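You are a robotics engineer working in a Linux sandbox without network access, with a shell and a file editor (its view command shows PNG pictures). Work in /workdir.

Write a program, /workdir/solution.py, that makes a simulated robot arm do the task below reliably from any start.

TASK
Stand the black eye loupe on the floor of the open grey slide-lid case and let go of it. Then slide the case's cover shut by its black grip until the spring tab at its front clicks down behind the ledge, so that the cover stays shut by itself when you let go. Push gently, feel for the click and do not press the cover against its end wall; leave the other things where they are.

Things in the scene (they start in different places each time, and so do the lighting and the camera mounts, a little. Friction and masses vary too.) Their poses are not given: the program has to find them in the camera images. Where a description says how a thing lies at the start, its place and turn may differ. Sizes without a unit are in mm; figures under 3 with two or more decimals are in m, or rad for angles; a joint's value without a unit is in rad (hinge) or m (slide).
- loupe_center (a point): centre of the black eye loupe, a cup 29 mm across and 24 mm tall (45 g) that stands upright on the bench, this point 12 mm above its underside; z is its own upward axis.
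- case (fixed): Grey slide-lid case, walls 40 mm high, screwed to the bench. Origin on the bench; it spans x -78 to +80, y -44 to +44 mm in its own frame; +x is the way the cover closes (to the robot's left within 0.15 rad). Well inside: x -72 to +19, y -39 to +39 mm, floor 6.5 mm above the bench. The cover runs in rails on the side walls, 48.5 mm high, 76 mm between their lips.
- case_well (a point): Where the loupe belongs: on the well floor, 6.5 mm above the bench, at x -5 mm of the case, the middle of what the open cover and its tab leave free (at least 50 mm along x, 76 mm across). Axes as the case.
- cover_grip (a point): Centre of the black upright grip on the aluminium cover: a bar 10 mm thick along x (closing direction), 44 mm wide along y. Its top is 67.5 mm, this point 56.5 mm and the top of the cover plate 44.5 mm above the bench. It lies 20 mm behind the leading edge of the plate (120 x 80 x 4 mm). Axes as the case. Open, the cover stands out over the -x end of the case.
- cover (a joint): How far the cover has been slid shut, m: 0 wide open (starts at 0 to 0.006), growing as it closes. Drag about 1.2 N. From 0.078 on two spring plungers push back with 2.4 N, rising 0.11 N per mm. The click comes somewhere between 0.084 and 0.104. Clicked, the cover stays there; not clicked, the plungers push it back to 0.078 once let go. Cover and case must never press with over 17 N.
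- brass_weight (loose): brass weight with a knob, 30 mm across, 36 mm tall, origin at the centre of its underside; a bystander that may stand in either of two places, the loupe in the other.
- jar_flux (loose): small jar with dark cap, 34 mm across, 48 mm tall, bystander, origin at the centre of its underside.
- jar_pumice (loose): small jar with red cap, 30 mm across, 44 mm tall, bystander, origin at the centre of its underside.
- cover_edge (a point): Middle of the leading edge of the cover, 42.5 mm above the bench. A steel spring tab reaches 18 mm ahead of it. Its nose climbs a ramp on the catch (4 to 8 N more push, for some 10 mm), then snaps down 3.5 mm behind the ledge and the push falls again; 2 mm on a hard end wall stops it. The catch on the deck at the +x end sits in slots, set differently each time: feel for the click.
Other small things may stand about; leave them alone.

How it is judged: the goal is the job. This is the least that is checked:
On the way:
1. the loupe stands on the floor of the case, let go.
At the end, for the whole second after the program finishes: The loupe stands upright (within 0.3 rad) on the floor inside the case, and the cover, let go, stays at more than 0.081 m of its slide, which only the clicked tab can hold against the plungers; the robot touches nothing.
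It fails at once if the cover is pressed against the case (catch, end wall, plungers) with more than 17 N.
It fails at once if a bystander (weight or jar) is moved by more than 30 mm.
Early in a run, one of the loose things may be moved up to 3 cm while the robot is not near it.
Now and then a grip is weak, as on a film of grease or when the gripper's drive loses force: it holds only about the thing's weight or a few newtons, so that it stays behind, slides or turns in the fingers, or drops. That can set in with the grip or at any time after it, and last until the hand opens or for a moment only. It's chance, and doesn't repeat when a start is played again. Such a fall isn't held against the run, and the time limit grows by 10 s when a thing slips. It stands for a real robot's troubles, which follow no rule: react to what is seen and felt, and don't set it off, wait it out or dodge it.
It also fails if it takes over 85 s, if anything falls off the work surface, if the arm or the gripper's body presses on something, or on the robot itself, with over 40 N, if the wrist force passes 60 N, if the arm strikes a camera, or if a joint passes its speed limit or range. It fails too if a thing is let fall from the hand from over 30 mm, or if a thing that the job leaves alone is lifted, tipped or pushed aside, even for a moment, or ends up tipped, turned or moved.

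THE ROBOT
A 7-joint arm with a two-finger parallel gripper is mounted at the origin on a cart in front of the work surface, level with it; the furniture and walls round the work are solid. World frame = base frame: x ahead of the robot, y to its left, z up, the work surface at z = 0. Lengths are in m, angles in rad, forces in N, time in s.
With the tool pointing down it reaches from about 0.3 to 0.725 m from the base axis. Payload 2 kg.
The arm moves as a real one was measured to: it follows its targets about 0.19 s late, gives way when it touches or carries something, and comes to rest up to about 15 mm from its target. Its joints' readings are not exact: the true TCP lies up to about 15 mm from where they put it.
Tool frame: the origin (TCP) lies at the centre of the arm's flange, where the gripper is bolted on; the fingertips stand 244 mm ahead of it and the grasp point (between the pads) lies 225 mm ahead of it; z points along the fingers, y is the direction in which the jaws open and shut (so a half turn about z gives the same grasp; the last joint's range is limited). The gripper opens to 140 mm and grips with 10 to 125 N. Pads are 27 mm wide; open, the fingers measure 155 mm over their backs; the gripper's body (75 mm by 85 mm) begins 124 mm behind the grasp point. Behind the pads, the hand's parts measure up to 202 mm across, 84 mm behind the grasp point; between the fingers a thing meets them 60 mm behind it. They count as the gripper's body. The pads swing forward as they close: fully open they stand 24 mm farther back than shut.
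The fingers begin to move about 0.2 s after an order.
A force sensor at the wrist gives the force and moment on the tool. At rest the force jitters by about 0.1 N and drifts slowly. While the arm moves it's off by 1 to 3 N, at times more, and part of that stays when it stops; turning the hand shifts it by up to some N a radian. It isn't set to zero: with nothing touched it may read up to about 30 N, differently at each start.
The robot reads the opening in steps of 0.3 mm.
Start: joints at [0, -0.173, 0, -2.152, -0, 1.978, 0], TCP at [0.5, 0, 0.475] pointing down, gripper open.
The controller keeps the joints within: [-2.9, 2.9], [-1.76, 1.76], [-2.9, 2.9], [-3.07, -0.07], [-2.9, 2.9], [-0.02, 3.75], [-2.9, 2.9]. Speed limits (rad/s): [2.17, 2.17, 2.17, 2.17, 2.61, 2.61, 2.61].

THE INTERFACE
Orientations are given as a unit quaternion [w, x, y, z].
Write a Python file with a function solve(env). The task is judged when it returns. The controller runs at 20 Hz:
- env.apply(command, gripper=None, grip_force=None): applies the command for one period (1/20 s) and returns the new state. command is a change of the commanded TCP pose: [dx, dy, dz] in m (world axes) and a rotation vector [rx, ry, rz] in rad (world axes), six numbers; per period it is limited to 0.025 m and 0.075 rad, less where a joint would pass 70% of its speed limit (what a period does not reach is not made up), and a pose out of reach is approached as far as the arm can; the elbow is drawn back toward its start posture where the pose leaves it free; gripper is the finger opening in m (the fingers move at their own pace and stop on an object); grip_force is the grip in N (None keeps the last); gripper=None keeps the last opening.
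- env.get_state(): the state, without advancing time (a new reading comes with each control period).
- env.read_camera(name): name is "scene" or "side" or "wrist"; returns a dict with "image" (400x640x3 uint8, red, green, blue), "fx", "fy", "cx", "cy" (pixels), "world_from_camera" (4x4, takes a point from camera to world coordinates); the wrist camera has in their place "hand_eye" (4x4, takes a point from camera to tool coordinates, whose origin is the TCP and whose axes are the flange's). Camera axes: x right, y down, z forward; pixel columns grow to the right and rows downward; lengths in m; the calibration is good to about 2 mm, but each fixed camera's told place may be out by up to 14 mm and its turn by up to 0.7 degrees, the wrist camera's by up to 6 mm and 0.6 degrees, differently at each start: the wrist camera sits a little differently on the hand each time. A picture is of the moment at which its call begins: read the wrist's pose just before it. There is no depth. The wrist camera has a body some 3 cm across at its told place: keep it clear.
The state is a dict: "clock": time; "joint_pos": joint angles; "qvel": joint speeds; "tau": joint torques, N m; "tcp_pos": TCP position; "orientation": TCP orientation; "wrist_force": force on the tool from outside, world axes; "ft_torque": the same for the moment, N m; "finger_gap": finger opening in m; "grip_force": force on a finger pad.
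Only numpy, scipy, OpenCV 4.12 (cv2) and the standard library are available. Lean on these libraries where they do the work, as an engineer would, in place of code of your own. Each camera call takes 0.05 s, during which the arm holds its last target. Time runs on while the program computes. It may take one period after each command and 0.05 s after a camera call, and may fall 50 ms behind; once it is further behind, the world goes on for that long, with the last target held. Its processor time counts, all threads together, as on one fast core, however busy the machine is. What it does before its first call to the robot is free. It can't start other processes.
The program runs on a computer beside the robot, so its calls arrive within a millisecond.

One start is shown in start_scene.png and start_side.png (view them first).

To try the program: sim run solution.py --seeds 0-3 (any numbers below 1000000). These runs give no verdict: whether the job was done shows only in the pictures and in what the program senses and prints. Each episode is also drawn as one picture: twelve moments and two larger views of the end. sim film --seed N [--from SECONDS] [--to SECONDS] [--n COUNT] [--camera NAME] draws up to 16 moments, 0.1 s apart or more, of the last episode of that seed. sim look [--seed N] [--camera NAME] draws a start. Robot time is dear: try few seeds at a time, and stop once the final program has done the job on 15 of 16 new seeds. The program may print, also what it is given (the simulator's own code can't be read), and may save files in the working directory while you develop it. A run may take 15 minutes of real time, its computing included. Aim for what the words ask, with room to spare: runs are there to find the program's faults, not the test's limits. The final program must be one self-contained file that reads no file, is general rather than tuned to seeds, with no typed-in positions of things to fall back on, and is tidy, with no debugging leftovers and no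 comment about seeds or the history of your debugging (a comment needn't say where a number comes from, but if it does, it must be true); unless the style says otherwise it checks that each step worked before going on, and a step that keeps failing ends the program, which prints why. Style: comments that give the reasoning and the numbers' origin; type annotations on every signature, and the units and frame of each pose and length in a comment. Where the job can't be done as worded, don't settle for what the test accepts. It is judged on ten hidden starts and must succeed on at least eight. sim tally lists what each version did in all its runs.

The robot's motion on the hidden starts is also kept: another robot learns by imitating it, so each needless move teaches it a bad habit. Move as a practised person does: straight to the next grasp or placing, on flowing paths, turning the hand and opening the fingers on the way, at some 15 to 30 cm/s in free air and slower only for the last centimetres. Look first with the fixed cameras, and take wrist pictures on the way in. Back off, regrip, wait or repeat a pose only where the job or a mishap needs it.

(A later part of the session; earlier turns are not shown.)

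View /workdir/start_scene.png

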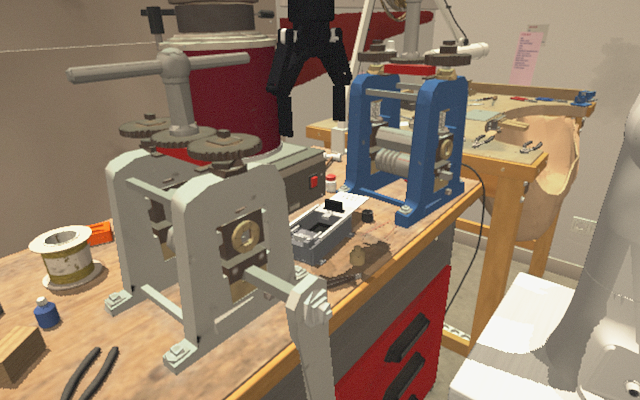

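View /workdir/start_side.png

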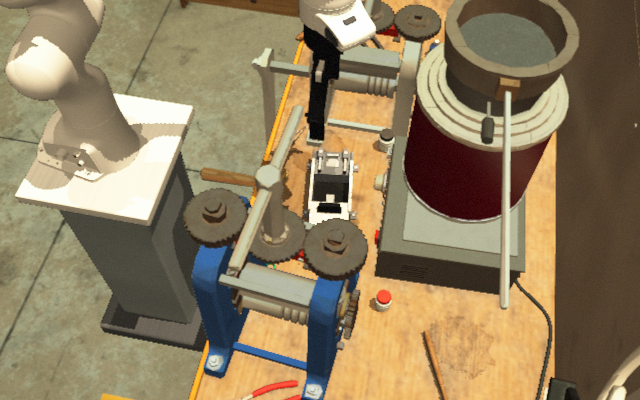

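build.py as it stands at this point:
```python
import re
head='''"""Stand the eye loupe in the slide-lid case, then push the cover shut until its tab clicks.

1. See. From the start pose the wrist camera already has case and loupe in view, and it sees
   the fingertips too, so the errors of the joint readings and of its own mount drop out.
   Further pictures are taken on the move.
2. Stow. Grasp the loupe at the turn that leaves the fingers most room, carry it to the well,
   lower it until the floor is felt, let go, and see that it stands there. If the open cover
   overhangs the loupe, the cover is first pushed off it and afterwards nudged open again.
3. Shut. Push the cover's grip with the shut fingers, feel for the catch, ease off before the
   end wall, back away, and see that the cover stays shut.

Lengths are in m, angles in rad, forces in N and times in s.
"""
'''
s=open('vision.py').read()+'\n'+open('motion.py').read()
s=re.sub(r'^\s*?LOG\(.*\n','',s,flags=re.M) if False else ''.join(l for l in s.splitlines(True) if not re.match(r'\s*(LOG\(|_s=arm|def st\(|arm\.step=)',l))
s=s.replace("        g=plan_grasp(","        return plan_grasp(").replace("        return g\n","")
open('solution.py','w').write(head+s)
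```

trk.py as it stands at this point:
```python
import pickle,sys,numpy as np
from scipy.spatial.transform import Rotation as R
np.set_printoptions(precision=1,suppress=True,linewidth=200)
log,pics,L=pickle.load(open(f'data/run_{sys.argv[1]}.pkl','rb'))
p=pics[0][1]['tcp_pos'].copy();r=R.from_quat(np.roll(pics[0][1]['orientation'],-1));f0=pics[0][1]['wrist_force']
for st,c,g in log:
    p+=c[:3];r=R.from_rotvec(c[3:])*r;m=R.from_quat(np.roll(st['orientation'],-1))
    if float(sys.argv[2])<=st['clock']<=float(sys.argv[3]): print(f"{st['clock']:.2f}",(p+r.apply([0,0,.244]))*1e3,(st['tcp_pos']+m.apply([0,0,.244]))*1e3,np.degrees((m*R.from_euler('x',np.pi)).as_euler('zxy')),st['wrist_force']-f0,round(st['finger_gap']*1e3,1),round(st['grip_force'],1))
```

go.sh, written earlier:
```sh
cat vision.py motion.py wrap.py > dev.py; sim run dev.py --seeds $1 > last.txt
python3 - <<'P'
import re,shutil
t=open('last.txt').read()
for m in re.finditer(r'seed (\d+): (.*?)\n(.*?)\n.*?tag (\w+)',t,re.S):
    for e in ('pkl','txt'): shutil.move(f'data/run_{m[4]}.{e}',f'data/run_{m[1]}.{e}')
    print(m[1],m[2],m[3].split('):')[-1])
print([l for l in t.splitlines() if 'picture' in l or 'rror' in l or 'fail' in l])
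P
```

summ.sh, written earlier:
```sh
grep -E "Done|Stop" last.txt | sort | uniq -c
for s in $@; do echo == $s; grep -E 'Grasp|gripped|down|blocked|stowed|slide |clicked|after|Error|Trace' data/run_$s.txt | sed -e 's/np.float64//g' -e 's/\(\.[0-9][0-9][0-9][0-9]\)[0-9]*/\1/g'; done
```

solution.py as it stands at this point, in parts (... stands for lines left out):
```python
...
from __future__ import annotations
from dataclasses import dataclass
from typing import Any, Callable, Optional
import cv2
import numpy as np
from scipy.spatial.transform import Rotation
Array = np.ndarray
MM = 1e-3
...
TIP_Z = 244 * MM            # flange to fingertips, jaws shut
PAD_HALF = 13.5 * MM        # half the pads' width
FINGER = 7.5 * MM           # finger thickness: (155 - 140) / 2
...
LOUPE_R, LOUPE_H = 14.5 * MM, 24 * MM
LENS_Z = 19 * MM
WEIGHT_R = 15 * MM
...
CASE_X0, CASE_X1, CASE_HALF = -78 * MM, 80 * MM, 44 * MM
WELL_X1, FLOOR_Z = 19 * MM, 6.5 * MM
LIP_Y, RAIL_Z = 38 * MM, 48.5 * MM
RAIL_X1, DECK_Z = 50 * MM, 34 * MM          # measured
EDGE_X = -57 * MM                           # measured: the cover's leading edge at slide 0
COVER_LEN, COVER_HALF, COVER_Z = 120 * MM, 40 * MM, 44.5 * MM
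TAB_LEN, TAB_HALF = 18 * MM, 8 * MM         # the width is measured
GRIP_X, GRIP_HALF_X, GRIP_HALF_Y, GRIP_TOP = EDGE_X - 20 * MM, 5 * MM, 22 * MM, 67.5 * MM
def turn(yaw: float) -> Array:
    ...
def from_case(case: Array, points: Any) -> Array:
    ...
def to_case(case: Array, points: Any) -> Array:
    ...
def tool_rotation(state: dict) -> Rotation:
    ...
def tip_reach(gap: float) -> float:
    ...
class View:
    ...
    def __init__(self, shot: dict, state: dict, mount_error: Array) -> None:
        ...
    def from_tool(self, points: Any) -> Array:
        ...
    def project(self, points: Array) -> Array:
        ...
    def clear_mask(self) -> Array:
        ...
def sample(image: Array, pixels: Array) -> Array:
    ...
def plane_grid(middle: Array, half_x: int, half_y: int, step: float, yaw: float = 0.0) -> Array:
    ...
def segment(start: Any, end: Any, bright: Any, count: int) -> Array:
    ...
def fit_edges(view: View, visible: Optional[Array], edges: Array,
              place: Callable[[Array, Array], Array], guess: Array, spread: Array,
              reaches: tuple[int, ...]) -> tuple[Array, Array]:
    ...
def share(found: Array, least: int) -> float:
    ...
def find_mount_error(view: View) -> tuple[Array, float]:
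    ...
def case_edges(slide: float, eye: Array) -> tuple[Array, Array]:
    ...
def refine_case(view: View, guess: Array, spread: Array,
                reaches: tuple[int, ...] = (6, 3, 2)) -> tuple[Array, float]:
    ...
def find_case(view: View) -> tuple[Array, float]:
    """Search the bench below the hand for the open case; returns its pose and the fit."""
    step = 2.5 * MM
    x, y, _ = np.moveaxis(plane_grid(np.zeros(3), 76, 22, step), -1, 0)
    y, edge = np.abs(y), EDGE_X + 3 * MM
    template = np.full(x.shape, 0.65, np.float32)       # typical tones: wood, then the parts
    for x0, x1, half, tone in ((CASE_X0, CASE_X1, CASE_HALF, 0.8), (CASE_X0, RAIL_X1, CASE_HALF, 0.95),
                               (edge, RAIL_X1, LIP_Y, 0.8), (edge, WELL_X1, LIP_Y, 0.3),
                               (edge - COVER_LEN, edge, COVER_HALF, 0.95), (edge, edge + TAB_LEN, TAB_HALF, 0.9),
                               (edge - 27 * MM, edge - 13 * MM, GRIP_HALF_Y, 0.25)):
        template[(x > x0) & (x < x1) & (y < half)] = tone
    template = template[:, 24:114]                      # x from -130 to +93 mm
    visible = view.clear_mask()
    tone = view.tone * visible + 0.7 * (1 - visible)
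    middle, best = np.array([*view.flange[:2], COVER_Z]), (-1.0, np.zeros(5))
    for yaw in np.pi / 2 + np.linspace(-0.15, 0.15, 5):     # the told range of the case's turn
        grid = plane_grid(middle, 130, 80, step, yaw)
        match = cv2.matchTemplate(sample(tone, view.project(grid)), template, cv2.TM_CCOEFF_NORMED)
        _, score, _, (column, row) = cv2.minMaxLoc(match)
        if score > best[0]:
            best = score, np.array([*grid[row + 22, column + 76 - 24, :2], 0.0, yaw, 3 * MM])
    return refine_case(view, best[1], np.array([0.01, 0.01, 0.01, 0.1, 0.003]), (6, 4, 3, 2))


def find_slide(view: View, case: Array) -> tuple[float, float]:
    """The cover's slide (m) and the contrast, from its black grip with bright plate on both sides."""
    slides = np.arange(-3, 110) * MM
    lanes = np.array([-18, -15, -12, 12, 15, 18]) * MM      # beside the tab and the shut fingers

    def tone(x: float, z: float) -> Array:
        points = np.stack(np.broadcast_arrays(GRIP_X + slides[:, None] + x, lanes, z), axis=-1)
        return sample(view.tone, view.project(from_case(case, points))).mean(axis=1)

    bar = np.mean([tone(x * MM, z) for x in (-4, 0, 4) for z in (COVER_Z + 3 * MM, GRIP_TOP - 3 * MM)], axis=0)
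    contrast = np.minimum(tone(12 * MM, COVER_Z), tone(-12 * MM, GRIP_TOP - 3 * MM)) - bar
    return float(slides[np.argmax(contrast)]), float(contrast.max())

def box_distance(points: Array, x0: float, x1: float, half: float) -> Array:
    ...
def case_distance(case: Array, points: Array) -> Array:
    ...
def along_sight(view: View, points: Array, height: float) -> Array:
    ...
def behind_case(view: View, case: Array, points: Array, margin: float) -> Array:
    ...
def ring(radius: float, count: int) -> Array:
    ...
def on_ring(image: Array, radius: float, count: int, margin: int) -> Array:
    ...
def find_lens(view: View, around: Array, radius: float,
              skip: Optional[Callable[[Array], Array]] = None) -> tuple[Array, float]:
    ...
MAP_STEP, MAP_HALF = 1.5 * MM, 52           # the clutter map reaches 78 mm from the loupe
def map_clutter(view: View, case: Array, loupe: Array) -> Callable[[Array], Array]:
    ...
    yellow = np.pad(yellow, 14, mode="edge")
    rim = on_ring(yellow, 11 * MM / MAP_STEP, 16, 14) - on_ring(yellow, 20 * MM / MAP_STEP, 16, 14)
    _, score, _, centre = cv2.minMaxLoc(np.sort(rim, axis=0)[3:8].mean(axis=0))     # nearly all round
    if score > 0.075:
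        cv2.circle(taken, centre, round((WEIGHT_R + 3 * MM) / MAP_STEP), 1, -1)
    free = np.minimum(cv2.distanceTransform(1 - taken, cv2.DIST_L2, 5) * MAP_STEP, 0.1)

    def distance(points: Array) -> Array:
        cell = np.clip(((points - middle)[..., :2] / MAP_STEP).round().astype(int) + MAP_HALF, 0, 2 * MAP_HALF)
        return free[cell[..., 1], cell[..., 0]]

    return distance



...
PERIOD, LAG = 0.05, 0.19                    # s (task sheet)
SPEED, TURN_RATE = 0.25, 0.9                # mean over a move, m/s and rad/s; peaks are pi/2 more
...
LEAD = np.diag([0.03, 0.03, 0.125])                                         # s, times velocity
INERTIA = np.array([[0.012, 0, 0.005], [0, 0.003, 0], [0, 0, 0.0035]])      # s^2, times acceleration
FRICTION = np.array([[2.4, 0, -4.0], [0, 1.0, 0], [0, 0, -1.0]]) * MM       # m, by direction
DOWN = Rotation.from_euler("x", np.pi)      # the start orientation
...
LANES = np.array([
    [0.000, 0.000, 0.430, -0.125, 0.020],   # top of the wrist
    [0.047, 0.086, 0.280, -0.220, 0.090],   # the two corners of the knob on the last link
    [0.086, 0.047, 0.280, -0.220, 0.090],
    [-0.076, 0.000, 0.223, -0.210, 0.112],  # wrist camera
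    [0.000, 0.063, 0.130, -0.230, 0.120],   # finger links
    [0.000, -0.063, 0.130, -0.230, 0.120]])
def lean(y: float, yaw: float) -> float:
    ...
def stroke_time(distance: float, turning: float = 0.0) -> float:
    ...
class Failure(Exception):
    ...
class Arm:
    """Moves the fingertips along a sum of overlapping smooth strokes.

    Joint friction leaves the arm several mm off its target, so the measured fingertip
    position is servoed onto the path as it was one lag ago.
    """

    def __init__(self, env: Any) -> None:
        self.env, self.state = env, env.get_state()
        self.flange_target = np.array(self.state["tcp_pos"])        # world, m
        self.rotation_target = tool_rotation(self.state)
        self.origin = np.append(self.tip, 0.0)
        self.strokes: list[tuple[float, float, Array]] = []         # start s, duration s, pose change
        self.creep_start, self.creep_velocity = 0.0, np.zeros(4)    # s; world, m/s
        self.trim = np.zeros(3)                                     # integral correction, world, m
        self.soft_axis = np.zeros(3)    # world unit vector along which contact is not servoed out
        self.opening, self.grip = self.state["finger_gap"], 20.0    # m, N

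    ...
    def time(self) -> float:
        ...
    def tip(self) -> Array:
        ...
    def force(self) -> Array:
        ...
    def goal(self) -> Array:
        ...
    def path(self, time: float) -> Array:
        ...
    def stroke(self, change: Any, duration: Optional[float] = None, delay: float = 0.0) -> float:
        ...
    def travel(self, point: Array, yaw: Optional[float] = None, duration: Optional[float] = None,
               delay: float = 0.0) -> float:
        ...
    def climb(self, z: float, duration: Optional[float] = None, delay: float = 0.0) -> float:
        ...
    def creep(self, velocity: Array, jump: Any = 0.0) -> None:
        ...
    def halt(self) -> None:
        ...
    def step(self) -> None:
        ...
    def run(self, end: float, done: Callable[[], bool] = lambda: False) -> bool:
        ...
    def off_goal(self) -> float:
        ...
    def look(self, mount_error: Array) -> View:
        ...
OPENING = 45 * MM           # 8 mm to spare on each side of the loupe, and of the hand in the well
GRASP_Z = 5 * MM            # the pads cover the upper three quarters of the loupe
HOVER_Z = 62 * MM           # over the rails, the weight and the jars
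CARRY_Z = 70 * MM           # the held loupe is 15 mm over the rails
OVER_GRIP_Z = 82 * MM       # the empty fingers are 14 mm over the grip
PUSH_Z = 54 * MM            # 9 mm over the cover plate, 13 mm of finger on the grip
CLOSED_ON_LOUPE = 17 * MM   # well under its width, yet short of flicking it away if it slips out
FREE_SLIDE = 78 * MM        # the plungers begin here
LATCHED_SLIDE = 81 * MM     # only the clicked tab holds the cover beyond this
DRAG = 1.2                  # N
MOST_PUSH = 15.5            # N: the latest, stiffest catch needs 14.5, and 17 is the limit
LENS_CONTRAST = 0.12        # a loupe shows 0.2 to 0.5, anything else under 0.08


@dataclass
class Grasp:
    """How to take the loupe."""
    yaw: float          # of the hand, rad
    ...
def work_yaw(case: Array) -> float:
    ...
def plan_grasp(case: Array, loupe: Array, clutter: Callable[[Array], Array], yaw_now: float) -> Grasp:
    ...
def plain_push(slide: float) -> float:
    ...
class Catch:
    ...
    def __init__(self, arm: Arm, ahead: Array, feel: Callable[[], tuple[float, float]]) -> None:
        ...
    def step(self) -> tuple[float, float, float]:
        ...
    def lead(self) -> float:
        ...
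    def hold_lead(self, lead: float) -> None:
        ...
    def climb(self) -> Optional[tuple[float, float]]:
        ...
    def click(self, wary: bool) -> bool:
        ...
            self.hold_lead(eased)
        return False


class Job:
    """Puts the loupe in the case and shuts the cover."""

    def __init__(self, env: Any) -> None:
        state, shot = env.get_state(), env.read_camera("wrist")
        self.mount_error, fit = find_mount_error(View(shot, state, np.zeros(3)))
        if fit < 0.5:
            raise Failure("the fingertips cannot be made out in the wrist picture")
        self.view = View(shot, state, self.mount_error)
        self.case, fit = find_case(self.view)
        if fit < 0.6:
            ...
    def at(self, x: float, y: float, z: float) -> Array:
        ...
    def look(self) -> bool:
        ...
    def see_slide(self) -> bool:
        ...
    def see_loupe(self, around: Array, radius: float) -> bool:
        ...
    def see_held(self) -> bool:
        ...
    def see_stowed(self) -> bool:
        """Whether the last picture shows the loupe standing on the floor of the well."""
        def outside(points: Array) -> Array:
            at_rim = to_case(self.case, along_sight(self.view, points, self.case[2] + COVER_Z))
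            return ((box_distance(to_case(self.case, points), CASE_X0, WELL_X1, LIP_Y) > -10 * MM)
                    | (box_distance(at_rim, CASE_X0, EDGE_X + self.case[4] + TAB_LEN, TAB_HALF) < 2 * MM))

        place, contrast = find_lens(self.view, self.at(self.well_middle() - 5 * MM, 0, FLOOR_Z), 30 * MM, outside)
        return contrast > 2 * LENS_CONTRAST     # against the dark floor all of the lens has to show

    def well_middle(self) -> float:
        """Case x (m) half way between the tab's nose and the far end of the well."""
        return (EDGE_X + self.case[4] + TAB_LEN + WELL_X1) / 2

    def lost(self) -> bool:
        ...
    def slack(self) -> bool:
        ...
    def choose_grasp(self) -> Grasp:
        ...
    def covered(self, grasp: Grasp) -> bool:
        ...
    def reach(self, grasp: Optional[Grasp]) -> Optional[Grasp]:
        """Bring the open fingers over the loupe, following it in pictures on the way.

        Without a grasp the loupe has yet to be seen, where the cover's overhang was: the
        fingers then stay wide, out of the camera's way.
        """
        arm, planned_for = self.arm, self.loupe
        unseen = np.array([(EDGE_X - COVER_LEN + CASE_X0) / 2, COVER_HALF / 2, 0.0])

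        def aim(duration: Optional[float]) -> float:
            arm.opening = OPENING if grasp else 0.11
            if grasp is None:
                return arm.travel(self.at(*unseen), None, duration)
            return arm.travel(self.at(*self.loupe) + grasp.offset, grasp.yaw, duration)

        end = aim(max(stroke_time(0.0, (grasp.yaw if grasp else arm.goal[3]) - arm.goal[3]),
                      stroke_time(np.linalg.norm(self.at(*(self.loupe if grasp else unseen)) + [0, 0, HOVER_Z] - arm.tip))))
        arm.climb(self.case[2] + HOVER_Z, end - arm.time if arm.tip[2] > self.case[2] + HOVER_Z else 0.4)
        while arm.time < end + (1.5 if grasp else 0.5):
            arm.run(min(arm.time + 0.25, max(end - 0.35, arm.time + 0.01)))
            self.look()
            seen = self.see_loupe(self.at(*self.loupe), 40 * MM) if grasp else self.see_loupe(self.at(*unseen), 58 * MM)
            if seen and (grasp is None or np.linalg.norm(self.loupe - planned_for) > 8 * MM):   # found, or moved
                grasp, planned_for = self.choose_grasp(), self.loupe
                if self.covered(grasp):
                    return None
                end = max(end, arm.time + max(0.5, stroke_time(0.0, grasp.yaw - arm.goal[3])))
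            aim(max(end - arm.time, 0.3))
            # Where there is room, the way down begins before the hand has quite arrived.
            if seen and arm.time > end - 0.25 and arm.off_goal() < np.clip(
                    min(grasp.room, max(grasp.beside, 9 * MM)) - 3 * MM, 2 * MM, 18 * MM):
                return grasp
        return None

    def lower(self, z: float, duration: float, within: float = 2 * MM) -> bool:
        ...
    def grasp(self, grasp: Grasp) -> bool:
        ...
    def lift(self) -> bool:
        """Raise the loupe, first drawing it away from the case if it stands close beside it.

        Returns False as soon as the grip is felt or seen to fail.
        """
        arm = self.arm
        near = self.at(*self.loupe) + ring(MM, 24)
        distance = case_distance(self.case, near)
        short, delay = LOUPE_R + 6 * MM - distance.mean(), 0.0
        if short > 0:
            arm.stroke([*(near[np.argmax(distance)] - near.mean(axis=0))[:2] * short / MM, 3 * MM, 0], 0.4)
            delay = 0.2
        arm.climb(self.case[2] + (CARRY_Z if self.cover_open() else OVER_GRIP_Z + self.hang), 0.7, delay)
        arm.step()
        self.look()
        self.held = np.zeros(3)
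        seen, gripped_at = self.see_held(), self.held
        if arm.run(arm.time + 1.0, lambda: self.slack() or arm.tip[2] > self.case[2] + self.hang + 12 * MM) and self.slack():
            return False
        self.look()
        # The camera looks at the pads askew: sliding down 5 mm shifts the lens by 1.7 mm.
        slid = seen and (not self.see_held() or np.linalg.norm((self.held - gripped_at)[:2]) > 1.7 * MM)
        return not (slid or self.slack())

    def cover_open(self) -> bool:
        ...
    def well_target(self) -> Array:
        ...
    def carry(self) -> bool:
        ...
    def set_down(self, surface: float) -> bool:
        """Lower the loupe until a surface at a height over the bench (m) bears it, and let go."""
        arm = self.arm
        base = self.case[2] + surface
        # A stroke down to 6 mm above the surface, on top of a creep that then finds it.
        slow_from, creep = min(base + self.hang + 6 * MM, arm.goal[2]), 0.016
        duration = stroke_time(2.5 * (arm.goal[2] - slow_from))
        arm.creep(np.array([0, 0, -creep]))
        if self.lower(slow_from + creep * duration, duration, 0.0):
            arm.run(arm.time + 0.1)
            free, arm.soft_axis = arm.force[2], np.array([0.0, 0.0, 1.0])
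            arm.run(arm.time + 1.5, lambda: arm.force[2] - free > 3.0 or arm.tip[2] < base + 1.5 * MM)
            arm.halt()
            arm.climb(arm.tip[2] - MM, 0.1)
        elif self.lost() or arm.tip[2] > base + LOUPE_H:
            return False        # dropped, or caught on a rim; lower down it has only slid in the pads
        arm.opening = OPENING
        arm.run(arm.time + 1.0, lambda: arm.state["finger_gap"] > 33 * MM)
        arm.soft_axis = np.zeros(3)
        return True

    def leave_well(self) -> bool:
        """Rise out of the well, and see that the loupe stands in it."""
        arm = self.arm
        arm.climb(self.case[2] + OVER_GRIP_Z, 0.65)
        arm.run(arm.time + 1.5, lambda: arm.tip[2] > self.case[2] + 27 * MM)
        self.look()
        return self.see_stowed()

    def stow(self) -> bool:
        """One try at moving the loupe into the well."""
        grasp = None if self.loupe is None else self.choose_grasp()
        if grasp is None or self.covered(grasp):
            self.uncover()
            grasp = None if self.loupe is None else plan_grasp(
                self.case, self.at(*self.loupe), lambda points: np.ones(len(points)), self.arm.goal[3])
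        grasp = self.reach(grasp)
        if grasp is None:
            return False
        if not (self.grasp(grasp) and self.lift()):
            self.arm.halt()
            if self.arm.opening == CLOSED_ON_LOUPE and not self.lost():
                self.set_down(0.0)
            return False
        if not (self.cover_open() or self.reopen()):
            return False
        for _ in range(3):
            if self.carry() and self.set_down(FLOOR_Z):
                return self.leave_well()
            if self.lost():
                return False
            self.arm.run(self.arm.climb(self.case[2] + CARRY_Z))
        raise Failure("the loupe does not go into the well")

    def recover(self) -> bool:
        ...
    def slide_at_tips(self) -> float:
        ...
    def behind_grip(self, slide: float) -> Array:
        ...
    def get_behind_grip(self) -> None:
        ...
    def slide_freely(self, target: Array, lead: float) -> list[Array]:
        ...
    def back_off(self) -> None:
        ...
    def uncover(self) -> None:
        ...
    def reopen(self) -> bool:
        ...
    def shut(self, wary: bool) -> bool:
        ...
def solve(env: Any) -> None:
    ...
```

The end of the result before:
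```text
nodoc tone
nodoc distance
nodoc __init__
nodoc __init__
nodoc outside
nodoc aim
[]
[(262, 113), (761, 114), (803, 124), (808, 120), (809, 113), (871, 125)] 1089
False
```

```bash
cd /workdir; export OMP_NUM_THREADS=1; python3 - <<'P'
def rep(f,pairs):
    s=open(f).read()
    for a,b in pairs:
        assert a in s,a
        s=s.replace(a,b)
    open(f,'w').write(s)
rep('motion.py',[
("""        end = aim(max(stroke_time(0.0, (grasp.yaw if grasp else arm.goal[3]) - arm.goal[3]),
                      stroke_time(np.linalg.norm(self.at(*(self.loupe if grasp else unseen)) + [0, 0, HOVER_Z] - arm.tip))))
""","""        hover = self.at(*(self.loupe if grasp else unseen)) + [0, 0, HOVER_Z]
        end = aim(stroke_time(np.linalg.norm(hover - arm.tip), grasp.yaw - arm.goal[3] if grasp else 0.0))
"""),
("""            seen = self.see_loupe(self.at(*self.loupe), 40 * MM) if grasp else self.see_loupe(self.at(*unseen), 58 * MM)
            if seen and (grasp is None or np.linalg.norm(self.loupe - planned_for) > 8 * MM):   # found, or moved
""","""            around, radius = (self.loupe, 40 * MM) if grasp else (unseen, 58 * MM)
            seen = self.see_loupe(self.at(*around), radius)
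            # Plan anew if it has only now been found, or has been moved.
            if seen and (grasp is None or np.linalg.norm(self.loupe - planned_for) > 8 * MM):
"""),
("""        if arm.run(arm.time + 1.0, lambda: self.slack() or arm.tip[2] > self.case[2] + self.hang + 12 * MM) and self.slack():
            return False
""","""        arm.run(arm.time + 1.0, lambda: self.slack() or arm.tip[2] > self.case[2] + self.hang + 12 * MM)
        if self.slack():
            return False
"""),
("""        place, contrast = find_lens(self.view, self.at(self.well_middle() - 5 * MM, 0, FLOOR_Z), 30 * MM, outside)
""","""        middle = self.at(self.well_middle() - 5 * MM, 0, FLOOR_Z)
        place, contrast = find_lens(self.view, middle, 30 * MM, outside)
"""),
("a loupe shows 0.2 to 0.5, anything else under 0.08","in recorded pictures a loupe shows over 0.2, the bare bench under 0.1"),
("""        def outside(points: Array) -> Array:
""","""        def outside(points: Array) -> Array:
            \"\"\"Which lens positions (world, m) are not in the well, or lie behind the tab.\"\"\"
"""),
("""        def aim(duration: Optional[float]) -> float:
""","""        def aim(duration: float) -> float:
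            \"\"\"Steer to the latest estimate within `duration` (s); returns when that ends (s).\"\"\"
"""),
("        unseen = np.array([(EDGE_X - COVER_LEN + CASE_X0) / 2, COVER_HALF / 2, 0.0])","        unseen = np.array([(EDGE_X - COVER_LEN + CASE_X0) / 2, COVER_HALF / 2, 0.0])    # case frame, m"),
("""    def __init__(self, env: Any) -> None:
        self.env, self.state""","""    def __init__(self, env: Any) -> None:
        \"\"\"Take over the arm at rest in its start pose.\"\"\"
        self.env, self.state"""),
("""    def __init__(self, env: Any) -> None:
        state, shot""","""    def __init__(self, env: Any) -> None:
        \"\"\"Find the camera's place on the hand, the case and the loupe in one picture.\"\"\"
        state, shot"""),
])
rep('vision.py',[
("""    def tone(x: float, z: float) -> Array:
""","""    def tone(x: float, z: float) -> Array:
        \"\"\"For each slide, the tone at x from the grip's middle and height z (case frame, m).\"\"\"
"""),
("""    def distance(points: Array) -> Array:
""","""    def distance(points: Array) -> Array:
        \"\"\"The map's value (m) at world points (m).\"\"\"
"""),
("""        best = (-1""" if False else """            best = score, np.array([*grid[row + 22, column + 76 - 24, :2], 0.0, yaw, 3 * MM])""","""            best = score, np.array([*grid[row + 22, column + 76 - 24, :2], 0.0, yaw, 3 * MM])"""),
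])
P
python3 build.py; awk 'length>112{print FILENAME":"NR": "$0}' solution.py; grep -h " loupe " data/run_*.txt | awk '{print $(NF-1), $NF}' | sort -n | awk '{printf "%s%s ",$1,substr($2,1,1)}' | fold -w 200 | head -5
echo "[0.35,0.7]" > drop.txt; bash go.sh 115,116,117; echo "[]" > drop.txt; bash summ.sh 115 116 117; grep -h inject data/run_11[567].txt
```

```text
solution.py:262:                                (edge - COVER_LEN, edge, COVER_HALF, 0.95), (edge, edge + TAB_LEN, TAB_HALF, 0.9),
0.0F 0.0F 0.0F 0.0F 0.0F 0.0F 0.0F 0.0F 0.0F 0.0F 0.0F 0.0F 0.0F 0.0F 0.0F 0.0F 0.0F 0.0F 0.0F 0.0F 0.0F 0.0F 0.0F 0.0F 0.0F 0.0F 0.0F 0.01F 0.01F 0.01F 0.01F 0.01F 0.01F 0.01F 0.01F 0.01F 0.01F 0.01F
 0.01F 0.01F 0.01F 0.01F 0.02F 0.02F 0.03F 0.03F 0.04F 0.04F 0.04F 0.04F 0.04F 0.06F 0.06F 0.09F 0.09F 0.16T 0.23T 0.23T 0.26T 0.26T 0.27T 0.27T 0.27T 0.28T 0.28T 0.29T 0.3F 0.3F 0.3T 0.3T 0.31F 0.32T
 0.32T 0.33T 0.33T 0.33T 0.33T 0.33T 0.33T 0.33T 0.33T 0.34T 0.34T 0.34T 0.34T 0.35T 0.35T 0.35T 0.35T 0.35T 0.35T 0.35T 0.36F 0.36T 0.36T 0.36T 0.36T 0.36T 0.36T 0.36T 0.37F 0.37T 0.37T 0.37T 0.37T 0
.37T 0.37T 0.37T 0.37T 0.37T 0.37T 0.37T 0.38T 0.38T 0.38T 0.38T 0.39F 0.39T 0.4T 0.4T 0.4T 0.4T 0.4T 0.4T 0.4T 0.4T 0.41T 0.41T 0.41T 0.41T 0.41T 0.41T 0.41T 0.41T 0.41T 0.41T 0.41T 0.41T 0.41T 0.41T
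 0.41T 0.41T 0.42T 0.42T 0.42T 0.42T 0.42T 0.42T 0.42T 0.42T 0.42T 0.42T 0.42T 0.42T 0.42T 0.43T 0.43T 0.43T 0.43T 0.43T 0.43T 0.43T 0.43T 0.43T 0.44T 0.44T 0.44T 0.44T 0.44T 0.45T 0.45T 0.45T 0.45T 0
115 ran (8.35 s)  {'wrist_N': 3.76, 'joint_speed': 0.54}
116 ran (18.7 s, 0.1 s of it while the program computed)  {'wrist_N': 24.16, 'joint_speed': 0.52}
117 ran (9.02 s, 0.17 s of it while the program computed)  {'wrist_N': 3.67, 'joint_speed': 0.55}
['seed 115 drawn, picture: /workdir/pics/film_45_115.png', 'seed 116 drawn, picture: /workdir/pics/film_45_116.png', 'seed 117 drawn, picture: /workdir/pics/film_45_117.png']
      1     Done: the loupe is in the case and the cover is latched.
      2     Stopped: the loupe slipped and is not to be seen upright; it may lie on its side.
== 115
0.05 Grasp(yaw=(-1.1320), offset=array([ 0., -0.,  0.]), room=(0.0160), beside=np.float32(0.0119), merit=(0.0153)) 0.0
2.30 gripped 0.0259 20.0382 [0.85 1.99 6.8 ]
4.45 stowed [-38.54  21.13   6.5 ] 0.0036
6.95 slide -0.001 0.47
7.05 stowed [-42.58  37.55   6.5 ] 0.0
== 116
0.15 Grasp(yaw=(-1.4473), offset=array([ 0., -0.,  0.]), room=(0.0272), beside=np.float32(0.012), merit=(0.0135)) -0.1068
2.75 gripped 0.0252 20.3942 [0.97 1.74 9.45]
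3.60 down [123.4  67.6  26.4] 17.9858 16.9117
4.80 stowed [-26.53  -3.77   6.5 ] 0.0026
4.80 Grasp(yaw=(-1.4550), offset=array([ 0., -0.,  0.]), room=(0.0297), beside=np.float32(0.0135), merit=(0.0174)) -0.1276
6.00 gripped 0.0252 20.5875 [-0.16  2.37  8.25]
6.75 down [122.4  64.7  25.1] 29.7291 16.8678
7.95 stowed [-38.84  33.51   6.5 ] 0.0
7.95 Grasp(yaw=(-1.6295), offset=array([-0., -0.,  0.]), room=(0.0296), beside=np.float32(0.0095), merit=(0.0154)) -0.1521
9.15 gripped 0.0255 19.4784 [-0.83  2.72  8.64]
12.00 down [-9.4 -0.  16.1] 6.7241 0.9780
12.70 stowed [-10.66  -0.73   6.5 ] 0.5257
16.45 clicked True 0.0889
17.35 after [[88.8, 0.4], [86.4, -1.2], [82.9, -1.1], [79.2, -1.0], [75.8, -0.0]]
17.40 slide 0.088 0.61
== 117
0.17 Grasp(yaw=(-1.6187), offset=array([-0., -0.,  0.]), room=(0.0183), beside=np.float32(0.0255), merit=(0.0151)) 0.0
1.23 Grasp(yaw=(-1.0945), offset=array([ 0., -0.,  0.]), room=(0.0112), beside=np.float32(0.012), merit=(0.0165)) 0.0
2.92 gripped 0.0252 20.6902 [0.1  1.44 6.53]
5.08 stowed [-12.76  10.07   6.5 ] 0.0005
7.58 slide 0.001 0.59
7.67 stowed [-45.43  30.89   6.5 ] 0.0
2.00 inject 0.7
2.45 inject 0.35
2.62 inject 0.7
```

```bash
cd /workdir; cat data/run_116.txt | grep -v "push\|free" | head -70; python3 trk.py 116 2.5 4.2; python3 trk.py 116 5.9 7.2; sim film --seed 116 --from 2.6 --to 8 --n 12 --camera wrist
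```

```text
0.15 loupe [120.8  67.6   0. ] 0.42 True
0.15 Grasp(yaw=np.float64(-1.4473745275598557), offset=array([ 0., -0.,  0.]), room=np.float64(0.027253973469452616), beside=np.float32(0.012), merit=np.float64(0.013520302344224836)) -0.10687870365477983
0.45 look [ 538.4  -51.1    0.5 1693.4    3.6] 0.94 tip [ 55.7  32.9 227.3]
0.50 loupe [120.8  67.4   0. ] 0.46 True
0.80 look [ 537.8  -49.8   -0.1 1686.5    3.6] 0.95 tip [ 67.9  37.6 186.9]
0.85 loupe [121.   67.4   0. ] 0.43 True
1.15 look [ 537.4  -48.7   -0.6 1685.3    3.6] 0.48 tip [ 87.6  49.4 135.2]
1.20 loupe [123.3  67.3   0. ] 0.43 True
1.50 look [ 536.5  -48.6   -0.5 1686.     3.6] 0.14 tip [109.4  60.5  85.8]
1.55 loupe [124.7  67.8   0. ] 0.48 True
1.65 look [ 536.6  -47.8   -0.7 1685.4    3.6] 0.12 tip [115.5  64.3  73.9]
1.70 loupe [124.7  67.8   0. ] 0.49 True
1.85 look [ 537.8  -49.8   -0.1 1686.5    3.6] 0.0 tip [124.4  66.6  66.5]
1.90 loupe [124.5  67.9   0. ] 0.51 True
2.45 inject 0.35
2.75 gripped 0.025279999999999997 20.394271543027003 [0.97 1.74 9.45]
2.85 look [ 537.8  -49.8   -0.1 1686.5    3.6] 0.0 tip [125.1  69.4   9.5]
2.90 held [-1.06 -0.22 -9.49] 0.53 0.025279999999999997 19.994821373904728
3.60 down [123.4  67.6  26.4] 17.98582494121943 16.91175371779652
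4.75 look [ 537.8  -49.8   -0.1 1686.5    3.6] 0.0 tip [125.1  66.1  63.3]
4.80 stowed [-26.53  -3.77   6.5 ] 0.002653658390045166
4.80 loupe [123.2  66.    0. ] 0.51 True
4.80 Grasp(yaw=np.float64(-1.4550528346911988), offset=array([ 0., -0.,  0.]), room=np.float64(0.029704382833491055), beside=np.float32(0.0135), merit=np.float64(0.017423058139009677)) -0.1276953469798147
4.90 look [ 537.8  -49.8   -0.1 1686.5    3.6] 0.0 tip [125.2  66.1  63.3]
4.95 loupe [123.2  66.    0. ] 0.51 True
5.10 look [ 537.8  -49.8   -0.1 1686.5    3.6] 0.0 tip [125.   66.4  62.8]
5.15 loupe [123.2  66.    0. ] 0.5 True
6.00 gripped 0.025279999999999997 20.587548045841686 [-0.16  2.37  8.25]
6.10 look [ 537.8  -49.8   -0.1 1686.5    3.6] 0.0 tip [123.   68.2   8.3]
6.15 held [ -2.73  -0.29 -10.49] 0.53 0.025279999999999997 20.272285684513918
6.75 down [122.4  64.7  25.1] 29.729146063131886 16.86784522729473
7.90 look [ 537.8  -49.8   -0.1 1686.5    3.6] 0.0 tip [123.6  64.   63.1]
7.95 stowed [-38.84  33.51   6.5 ] 0.0
7.95 loupe [128.1  64.2   0. ] 0.5 True
7.95 Grasp(yaw=np.float64(-1.6295857598906318), offset=array([-0., -0.,  0.]), room=np.float64(0.02961050067673189), beside=np.float32(0.009590699), merit=np.float64(0.015412703227069618)) -0.15217654708584605
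8.05 look [ 537.8  -49.8   -0.1 1686.5    3.6] 0.0 tip [123.6  64.   63.1]
8.10 loupe [128.1  64.3   0. ] 0.5 True
8.25 look [ 537.8  -49.8   -0.1 1686.5    3.6] 0.0 tip [124.4  64.3  62.7]
8.30 loupe [128.1  64.2   0. ] 0.51 True
9.15 gripped 0.025595999999999997 19.478433572294307 [-0.83  2.72  8.64]
9.25 look [ 537.8  -49.8   -0.1 1686.5    3.6] 0.0 tip [127.3  66.7   8.8]
9.30 held [-3.35 -0.15 -9.99] 0.53 0.025595999999999997 19.197981450033694
9.60 look [ 537.8  -49.8   -0.1 1686.5    3.6] 0.0 tip [130.8  60.9  31.2]
9.65 held [-3.35 -0.21 -9.98] 0.53 0.025595999999999997 19.20315275878238
10.50 look [ 539.3  -49.     0.4 1688.8    3.6] 0.46 tip [ 5.8 11.6 70.7]
10.55 held [ -3.42  -0.21 -10.33] 0.51 0.025595999999999997 19.19789073344873
10.60 look [ 538.6  -48.7    0.2 1687.1    3.7] 0.92 tip [-11.3   5.5  68.7]
10.65 held [ -3.44  -0.2  -10.34] 0.51 0.025595999999999997 19.198295713340485
12.00 down [-9.4 -0.  16.1] 6.724171742697959 0.978030737565444
12.65 look [ 537.8  -46.8    2.1 1691.3    3.6] 0.91 tip [-12.3  -5.3  36.1]
12.70 stowed [-10.66  -0.73   6.5 ] 0.5257319211959839
16.35 crest 0.08490598294856724 3.3198875148594293
16.45 clicked True 0.08898601281086738
17.35 after [[88.8, 0.4], [86.4, -1.2], [82.9, -1.1], [79.2, -1.0], [75.8, -0.0]]
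17.40 slide 0.088 0.61
2.50 [455.5  69.9   9.6] [454.4  64.5  10.2] [-82.6   7.    0.9] [-1.1 -1.8 -0.9] 44.9 0.0
2.55 [456.   69.7   9. ] [453.9  65.1   9.3] [-82.6   7.1   1. ] [-1.4 -1.6 -0.5] 44.9 0.0
2.60 [456.5  69.3   8.4] [453.7  65.7   9.1] [-82.6   7.1   1. ] [-1.1 -1.2 -0.2] 44.9 0.0
2.65 [456.8  68.8   8.1] [453.8  66.3   9.1] [-82.6   7.1   1. ] [-0.9 -2.1 -0.3] 44.9 0.0
2.70 [456.9  68.4   7.9] [453.9  66.7   9.2] [-82.6   7.1   1. ] [-1.1 -1.9 -0.2] 35.1 0.0
2.75 [457.   68.    7.7] [454.2  66.8   9.3] [-82.6   7.2   0.9] [-3.4 -1.9  3.8] 25.3 20.4
2.80 [456.3  67.9  13.4] [454.4  66.7   9.4] [-82.7   7.2   0.9] [-1.5 -0.8  0.5] 25.3 20.1
2.90 [455.2  68.   25.7] [454.5  66.3   9.4] [-82.7   7.2   0.9] [-1.  -1.5 -0.2] 25.3 20.0
2.95 [454.8  68.2  32.9] [454.6  66.    9.5] [-82.8   7.2   0.9] [-1.2 -1.4 -1.1] 25.3 19.9
3.00 [454.2  68.4  41.2] [455.3  65.8  10.4] [-82.8   7.2   0.7] [-1.2 -1.3 -2.1] 25.3 19.9
3.05 [453.   68.6  50. ] [456.8  65.5  12.9] [-82.8   7.2   0.5] [-0.6 -1.6 -1.7] 25.3 19.9
3.10 [451.1  68.9  58.3] [457.7  65.6  16.9] [-82.8   7.2   0.3] [-2.1 -2.6 -0.3] 30.7 0.0
3.15 [456.6  68.8  53.2] [458.   66.   22.8] [-82.7   7.3   0.3] [-2.  -1.5 -1.7] 31.0 0.0
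3.20 [456.7  68.5  45.8] [458.2  66.7  30.2] [-82.7   7.4   0.2] [-0.7 -0.6 -0.5] 31.0 0.0
3.25 [456.7  67.9  36.7] [459.7  67.2  37.5] [-82.6   7.5  -0.1] [-1.5 -1.5  1. ] 31.0 0.0
3.30 [455.6  67.5  27.5] [462.   67.3  42.8] [-82.6   7.6  -0.5] [-2.4 -1.6  2. ] 21.2 0.0
3.35 [453.9  67.3  19.2] [463.3  67.3  44.8] [-82.6   7.6  -0.8] [-1.1 -1.8  2.2] 17.1 0.0
3.40 [452.9  67.2  13.5] [462.1  67.1  43.6] [-82.6   7.6  -0.6] [-0.8 -3.   2. ] 17.1 0.0
3.45 [453.9  67.2  10.5] [459.7  66.7  39.7] [-82.6   7.5  -0.4] [-0.9 -2.5  0.6] 17.1 0.0
3.50 [455.8  67.6  10. ] [457.3  66.   34.1] [-82.7   7.4  -0.1] [-2.3 -2.3  0.1] 17.1 0.0
3.55 [457.8  68.1  11.5] [455.   65.4  27.6] [-82.8   7.3   0.1] [-0.9 -0.6  0.1] 17.1 0.0
3.60 [459.3  68.7  14.2] [456.4  65.   26.2] [-82.8   7.3  -0.1] [-7.9 -3.2 17.5] 17.1 8.7
3.65 [449.6  69.   25.2] [456.6  64.8  26.5] [-82.9   7.3  -0.1] [-3.7 -2.   9.7] 17.1 5.1
3.70 [440.2  69.3  17.3] [456.6  65.   26.5] [-82.8   7.3  -0.1] [-3.6 -2.5  9.1] 17.1 4.8
3.75 [453.4  69.2  19. ] [456.4  65.3  26.7] [-82.8   7.3  -0.1] [-1.4 -2.5  6. ] 17.1 2.8
3.80 [453.5  69.   19.1] [455.6  65.5  26.5] [-82.8   7.3  -0.1] [-1.1 -2.8  8.3] 17.1 4.3
3.85 [454.2  68.9  23.9] [455.7  65.4  26.7] [-82.8   7.3  -0.1] [-0.6 -2.8  3.9] 26.9 1.9
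3.90 [454.1  69.   26.3] [455.4  65.2  26.3] [-82.8   7.3  -0.1] [-1.5 -1.7 -0.4] 39.5 0.0
3.95 [453.4  69.2  31.1] [455.   65.4  25.7] [-82.8   7.3  -0. ] [-1.3 -1.2 -0. ] 44.9 0.0
4.00 [453.   69.1  35.9] [454.9  65.7  25.5] [-82.7   7.3   0. ] [-1.5 -1.6 -0.4] 44.9 0.0
4.05 [452.7  68.9  41.1] [454.9  66.   25.6] [-82.7   7.3   0. ] [-1.2 -1.4 -0.2] 44.9 0.0
4.10 [452.3  68.7  46.3] [455.2  66.2  26.1] [-82.7   7.3  -0. ] [-1.9 -1.3 -0.3] 44.9 0.0
4.15 [451.5  68.4  51.8] [455.8  66.4  27.3] [-82.6   7.3  -0.1] [-1.3 -1.8 -1.1] 44.9 0.0
4.20 [450.4  68.3  57.2] [456.1  66.7  29.6] [-82.6   7.3  -0.2] [-1.  -2.3 -0.5] 44.9 0.0
5.90 [459.9  67.2   8.6] [455.4  64.6   8. ] [-83.   7.   1.] [-1.2 -1.5 -0.2] 44.9 0.0
5.95 [460.1  67.1   8.5] [455.4  64.6   8. ] [-83.   7.   1.] [-1.3 -1.6 -0.3] 35.1 0.0
6.00 [460.3  67.1   8.5] [455.7  64.6   8.1] [-83.    7.    0.9] [-3.3 -2.3  2.3] 25.3 20.6
6.05 [459.6  67.1  14.2] [455.9  64.5   8.2] [-83.    7.    0.9] [-1.7 -2.  -1. ] 25.3 20.3
6.15 [458.7  67.2  26.6] [456.   64.5   8.2] [-83.    7.    0.9] [-1.4 -1.9 -0.9] 25.3 20.3
6.20 [458.3  67.2  33.9] [456.3  64.6   8.5] [-83.    7.    0.8] [-1.4 -1.5 -0.8] 25.3 19.1
6.25 [457.5  67.2  42.1] [457.6  64.6   9.9] [-83.    7.    0.6] [-0.8 -1.4 -1. ] 25.6 15.7
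6.30 [455.9  67.2  50.6] [459.3  64.8  12.8] [-83.    7.1   0.4] [-1.7  0.  -1.5] 25.9 6.9
6.35 [460.2  67.1  44.4] [460.3  65.3  17.4] [-82.9   7.2   0.3] [-2.  -0.9 -1.3] 25.9 4.0
6.40 [459.7  66.6  38.5] [460.9  66.   23.5] [-82.9   7.3   0.2] [-2.4 -1.5  0.2] 25.6 2.3
6.45 [459.4  66.   30.9] [462.3  66.5  29.6] [-82.8   7.4  -0. ] [-1.9 -1.7  0.8] 18.0 0.0
6.50 [458.3  65.5  23.3] [464.6  66.5  34.2] [-82.9   7.5  -0.5] [-1.5 -1.8  1.5] 17.1 0.0
6.55 [456.6  65.4  16.4] [465.8  66.3  36.1] [-82.9   7.5  -0.7] [-1.1 -1.3  1.6] 17.1 0.0
6.60 [455.6  65.5  11.8] [465.1  65.9  35.3] [-82.9   7.5  -0.6] [-1.  -1.4  1.1] 17.1 0.0
6.65 [456.2  65.7   9.5] [462.6  65.5  32.4] [-83.    7.4  -0.3] [-1.3 -2.1  1.7] 17.1 0.0
6.70 [457.9  66.    9.3] [459.9  64.8  28.1] [-83.    7.4  -0. ] [-0.6 -1.8  1. ] 17.1 0.0
6.75 [459.4  66.6  10.5] [459.4  64.3  25. ] [-83.1   7.3  -0. ] [-9.9 -3.  29.9] 17.1 16.0
6.80 [451.6  67.   24.1] [459.6  64.3  25.5] [-83.1   7.3  -0.1] [-6.4 -2.5 12.6] 17.1 6.1
6.85 [442.   67.1  15.9] [459.5  64.4  25.5] [-83.1   7.3  -0.1] [-5.7 -2.9 12.1] 17.1 6.2
6.90 [455.3  67.   17.6] [459.   64.5  25.6] [-83.    7.3  -0.1] [-1.8 -2.1  6.4] 17.1 2.9
6.95 [455.7  67.   17.7] [458.6  64.6  25.6] [-83.    7.3  -0.2] [-0.5 -1.7  6.2] 17.1 3.2
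7.00 [455.9  67.   22.5] [458.2  64.8  25.3] [-83.    7.3  -0.1] [-1.5 -1.   0.5] 26.9 0.0
7.05 [456.3  66.8  25.3] [457.3  65.   24.2] [-83.    7.2   0. ] [-1.5 -1.5 -0.2] 39.5 0.0
7.10 [456.1  66.6  30.8] [456.7  65.2  23.4] [-82.9   7.2   0.1] [-1.7 -1.4 -0.5] 44.9 0.0
7.15 [455.9  66.5  36.1] [456.6  65.3  23.3] [-82.9   7.2   0.1] [-1.8 -1.5 -0.1] 44.9 0.0
7.20 [455.6  66.4  41.5] [456.9  65.2  23.6] [-82.9   7.2   0.1] [-1.4 -1.2 -0.7] 44.9 0.0
picture: /workdir/pics/part_2_116.png
```

```bash
cd /workdir; export OMP_NUM_THREADS=1; python3 - <<'P'
def rep(f,pairs):
    s=open(f).read()
    for a,b in pairs:
        assert a in s,a
        s=s.replace(a,b)
    open(f,'w').write(s)
rep('motion.py',[
("""            self.arm.halt()
            if self.arm.opening == CLOSED_ON_LOUPE and not self.lost():
                self.set_down(0.0)
            return False
""","""            # Only once the hand is at rest does it show whether the loupe is still in it.
            self.arm.halt()
            if self.arm.opening == CLOSED_ON_LOUPE and not self.arm.run(self.arm.time + 2 * LAG, self.lost):
                self.set_down(0.0)
            return False
"""),
("""            arm.run(arm.time + 1.5, lambda: arm.force[2] - free > 3.0 or arm.tip[2] < base + 1.5 * MM)
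""","""            arm.run(arm.time + 1.5,
                    lambda: arm.force[2] - free > 3.0 or arm.tip[2] < base + 1.5 * MM or self.lost())
"""),
])
rep('vision.py',[
("""(edge - COVER_LEN, edge, COVER_HALF, 0.95), (edge, edge + TAB_LEN, TAB_HALF, 0.9),
""","""(edge - COVER_LEN, edge, COVER_HALF, 0.95),
                               (edge, edge + TAB_LEN, TAB_HALF, 0.9),
""")])
P
echo "[0.35]" > drop.txt; bash go.sh 116,118; echo "[]" > drop.txt; bash summ.sh 116 118
```

```text
116 ran (15.4 s)  {'wrist_N': 9.01, 'joint_speed': 0.52}
118 ran (16.11 s, 0.06 s of it while the program computed)  {'wrist_N': 12.99, 'joint_speed': 0.57}
['seed 116 drawn, picture: /workdir/pics/film_47_116.png', 'seed 118 drawn, picture: /workdir/pics/film_47_118.png']
      2     Done: the loupe is in the case and the cover is latched.
== 116
0.05 Grasp(yaw=(-1.4473), offset=array([ 0., -0.,  0.]), room=(0.0272), beside=np.float32(0.012), merit=(0.0135)) -0.1068
2.65 gripped 0.0252 20.4507 [0.94 1.69 9.1 ]
4.45 stowed [-38.18  32.95   6.5 ] 0.0
4.45 Grasp(yaw=(-1.4555), offset=array([ 0., -0.,  0.]), room=(0.0295), beside=np.float32(0.0137), merit=(0.0174)) -0.1282
5.60 gripped 0.0255 20.2534 [-0.31  2.41  8.27]
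8.45 down [-9.7  0.4 15.2] 4.5707 0.4460
9.15 stowed [-11.55  -1.04   6.5 ] 0.5380
13.15 clicked True 0.0891
14.05 after [[88.8, 0.6], [86.9, -0.2], [84.6, -0.2], [82.4, -0.6], [80.3, -0.9]]
14.10 slide 0.088 0.61
== 118
0.11 Grasp(yaw=(-1.6659), offset=array([-0., -0.,  0.]), room=(0.0236), beside=np.float32(0.0314), merit=(0.0148)) -0.0069
1.16 Grasp(yaw=(-1.6608), offset=array([-0., -0.,  0.]), room=(0.0389), beside=np.float32(0.024), merit=(0.0196)) -0.0166
2.81 gripped 0.0259 19.9521 [-1.    1.82  6.87]
4.61 stowed [-46.8   -3.95   6.5 ] 0.0
4.61 Grasp(yaw=(-1.6573), offset=array([-0., -0.,  0.]), room=(0.0321), beside=np.float32(0.0494), merit=(0.0194)) -0.0258
5.81 gripped 0.0255 19.7038 [0.18 2.55 6.03]
8.51 down [-7.7  0.5 16.6] 15.7893 4.0785
9.21 stowed [-8.21 -0.78  6.5 ] 0.5635
13.86 clicked True 0.0967
14.76 after [[96.7, 2.0], [95.5, 2.1], [93.7, 0.5], [92.1, -1.1], [91.1, -1.0]]
14.81 slide 0.094 0.52
```

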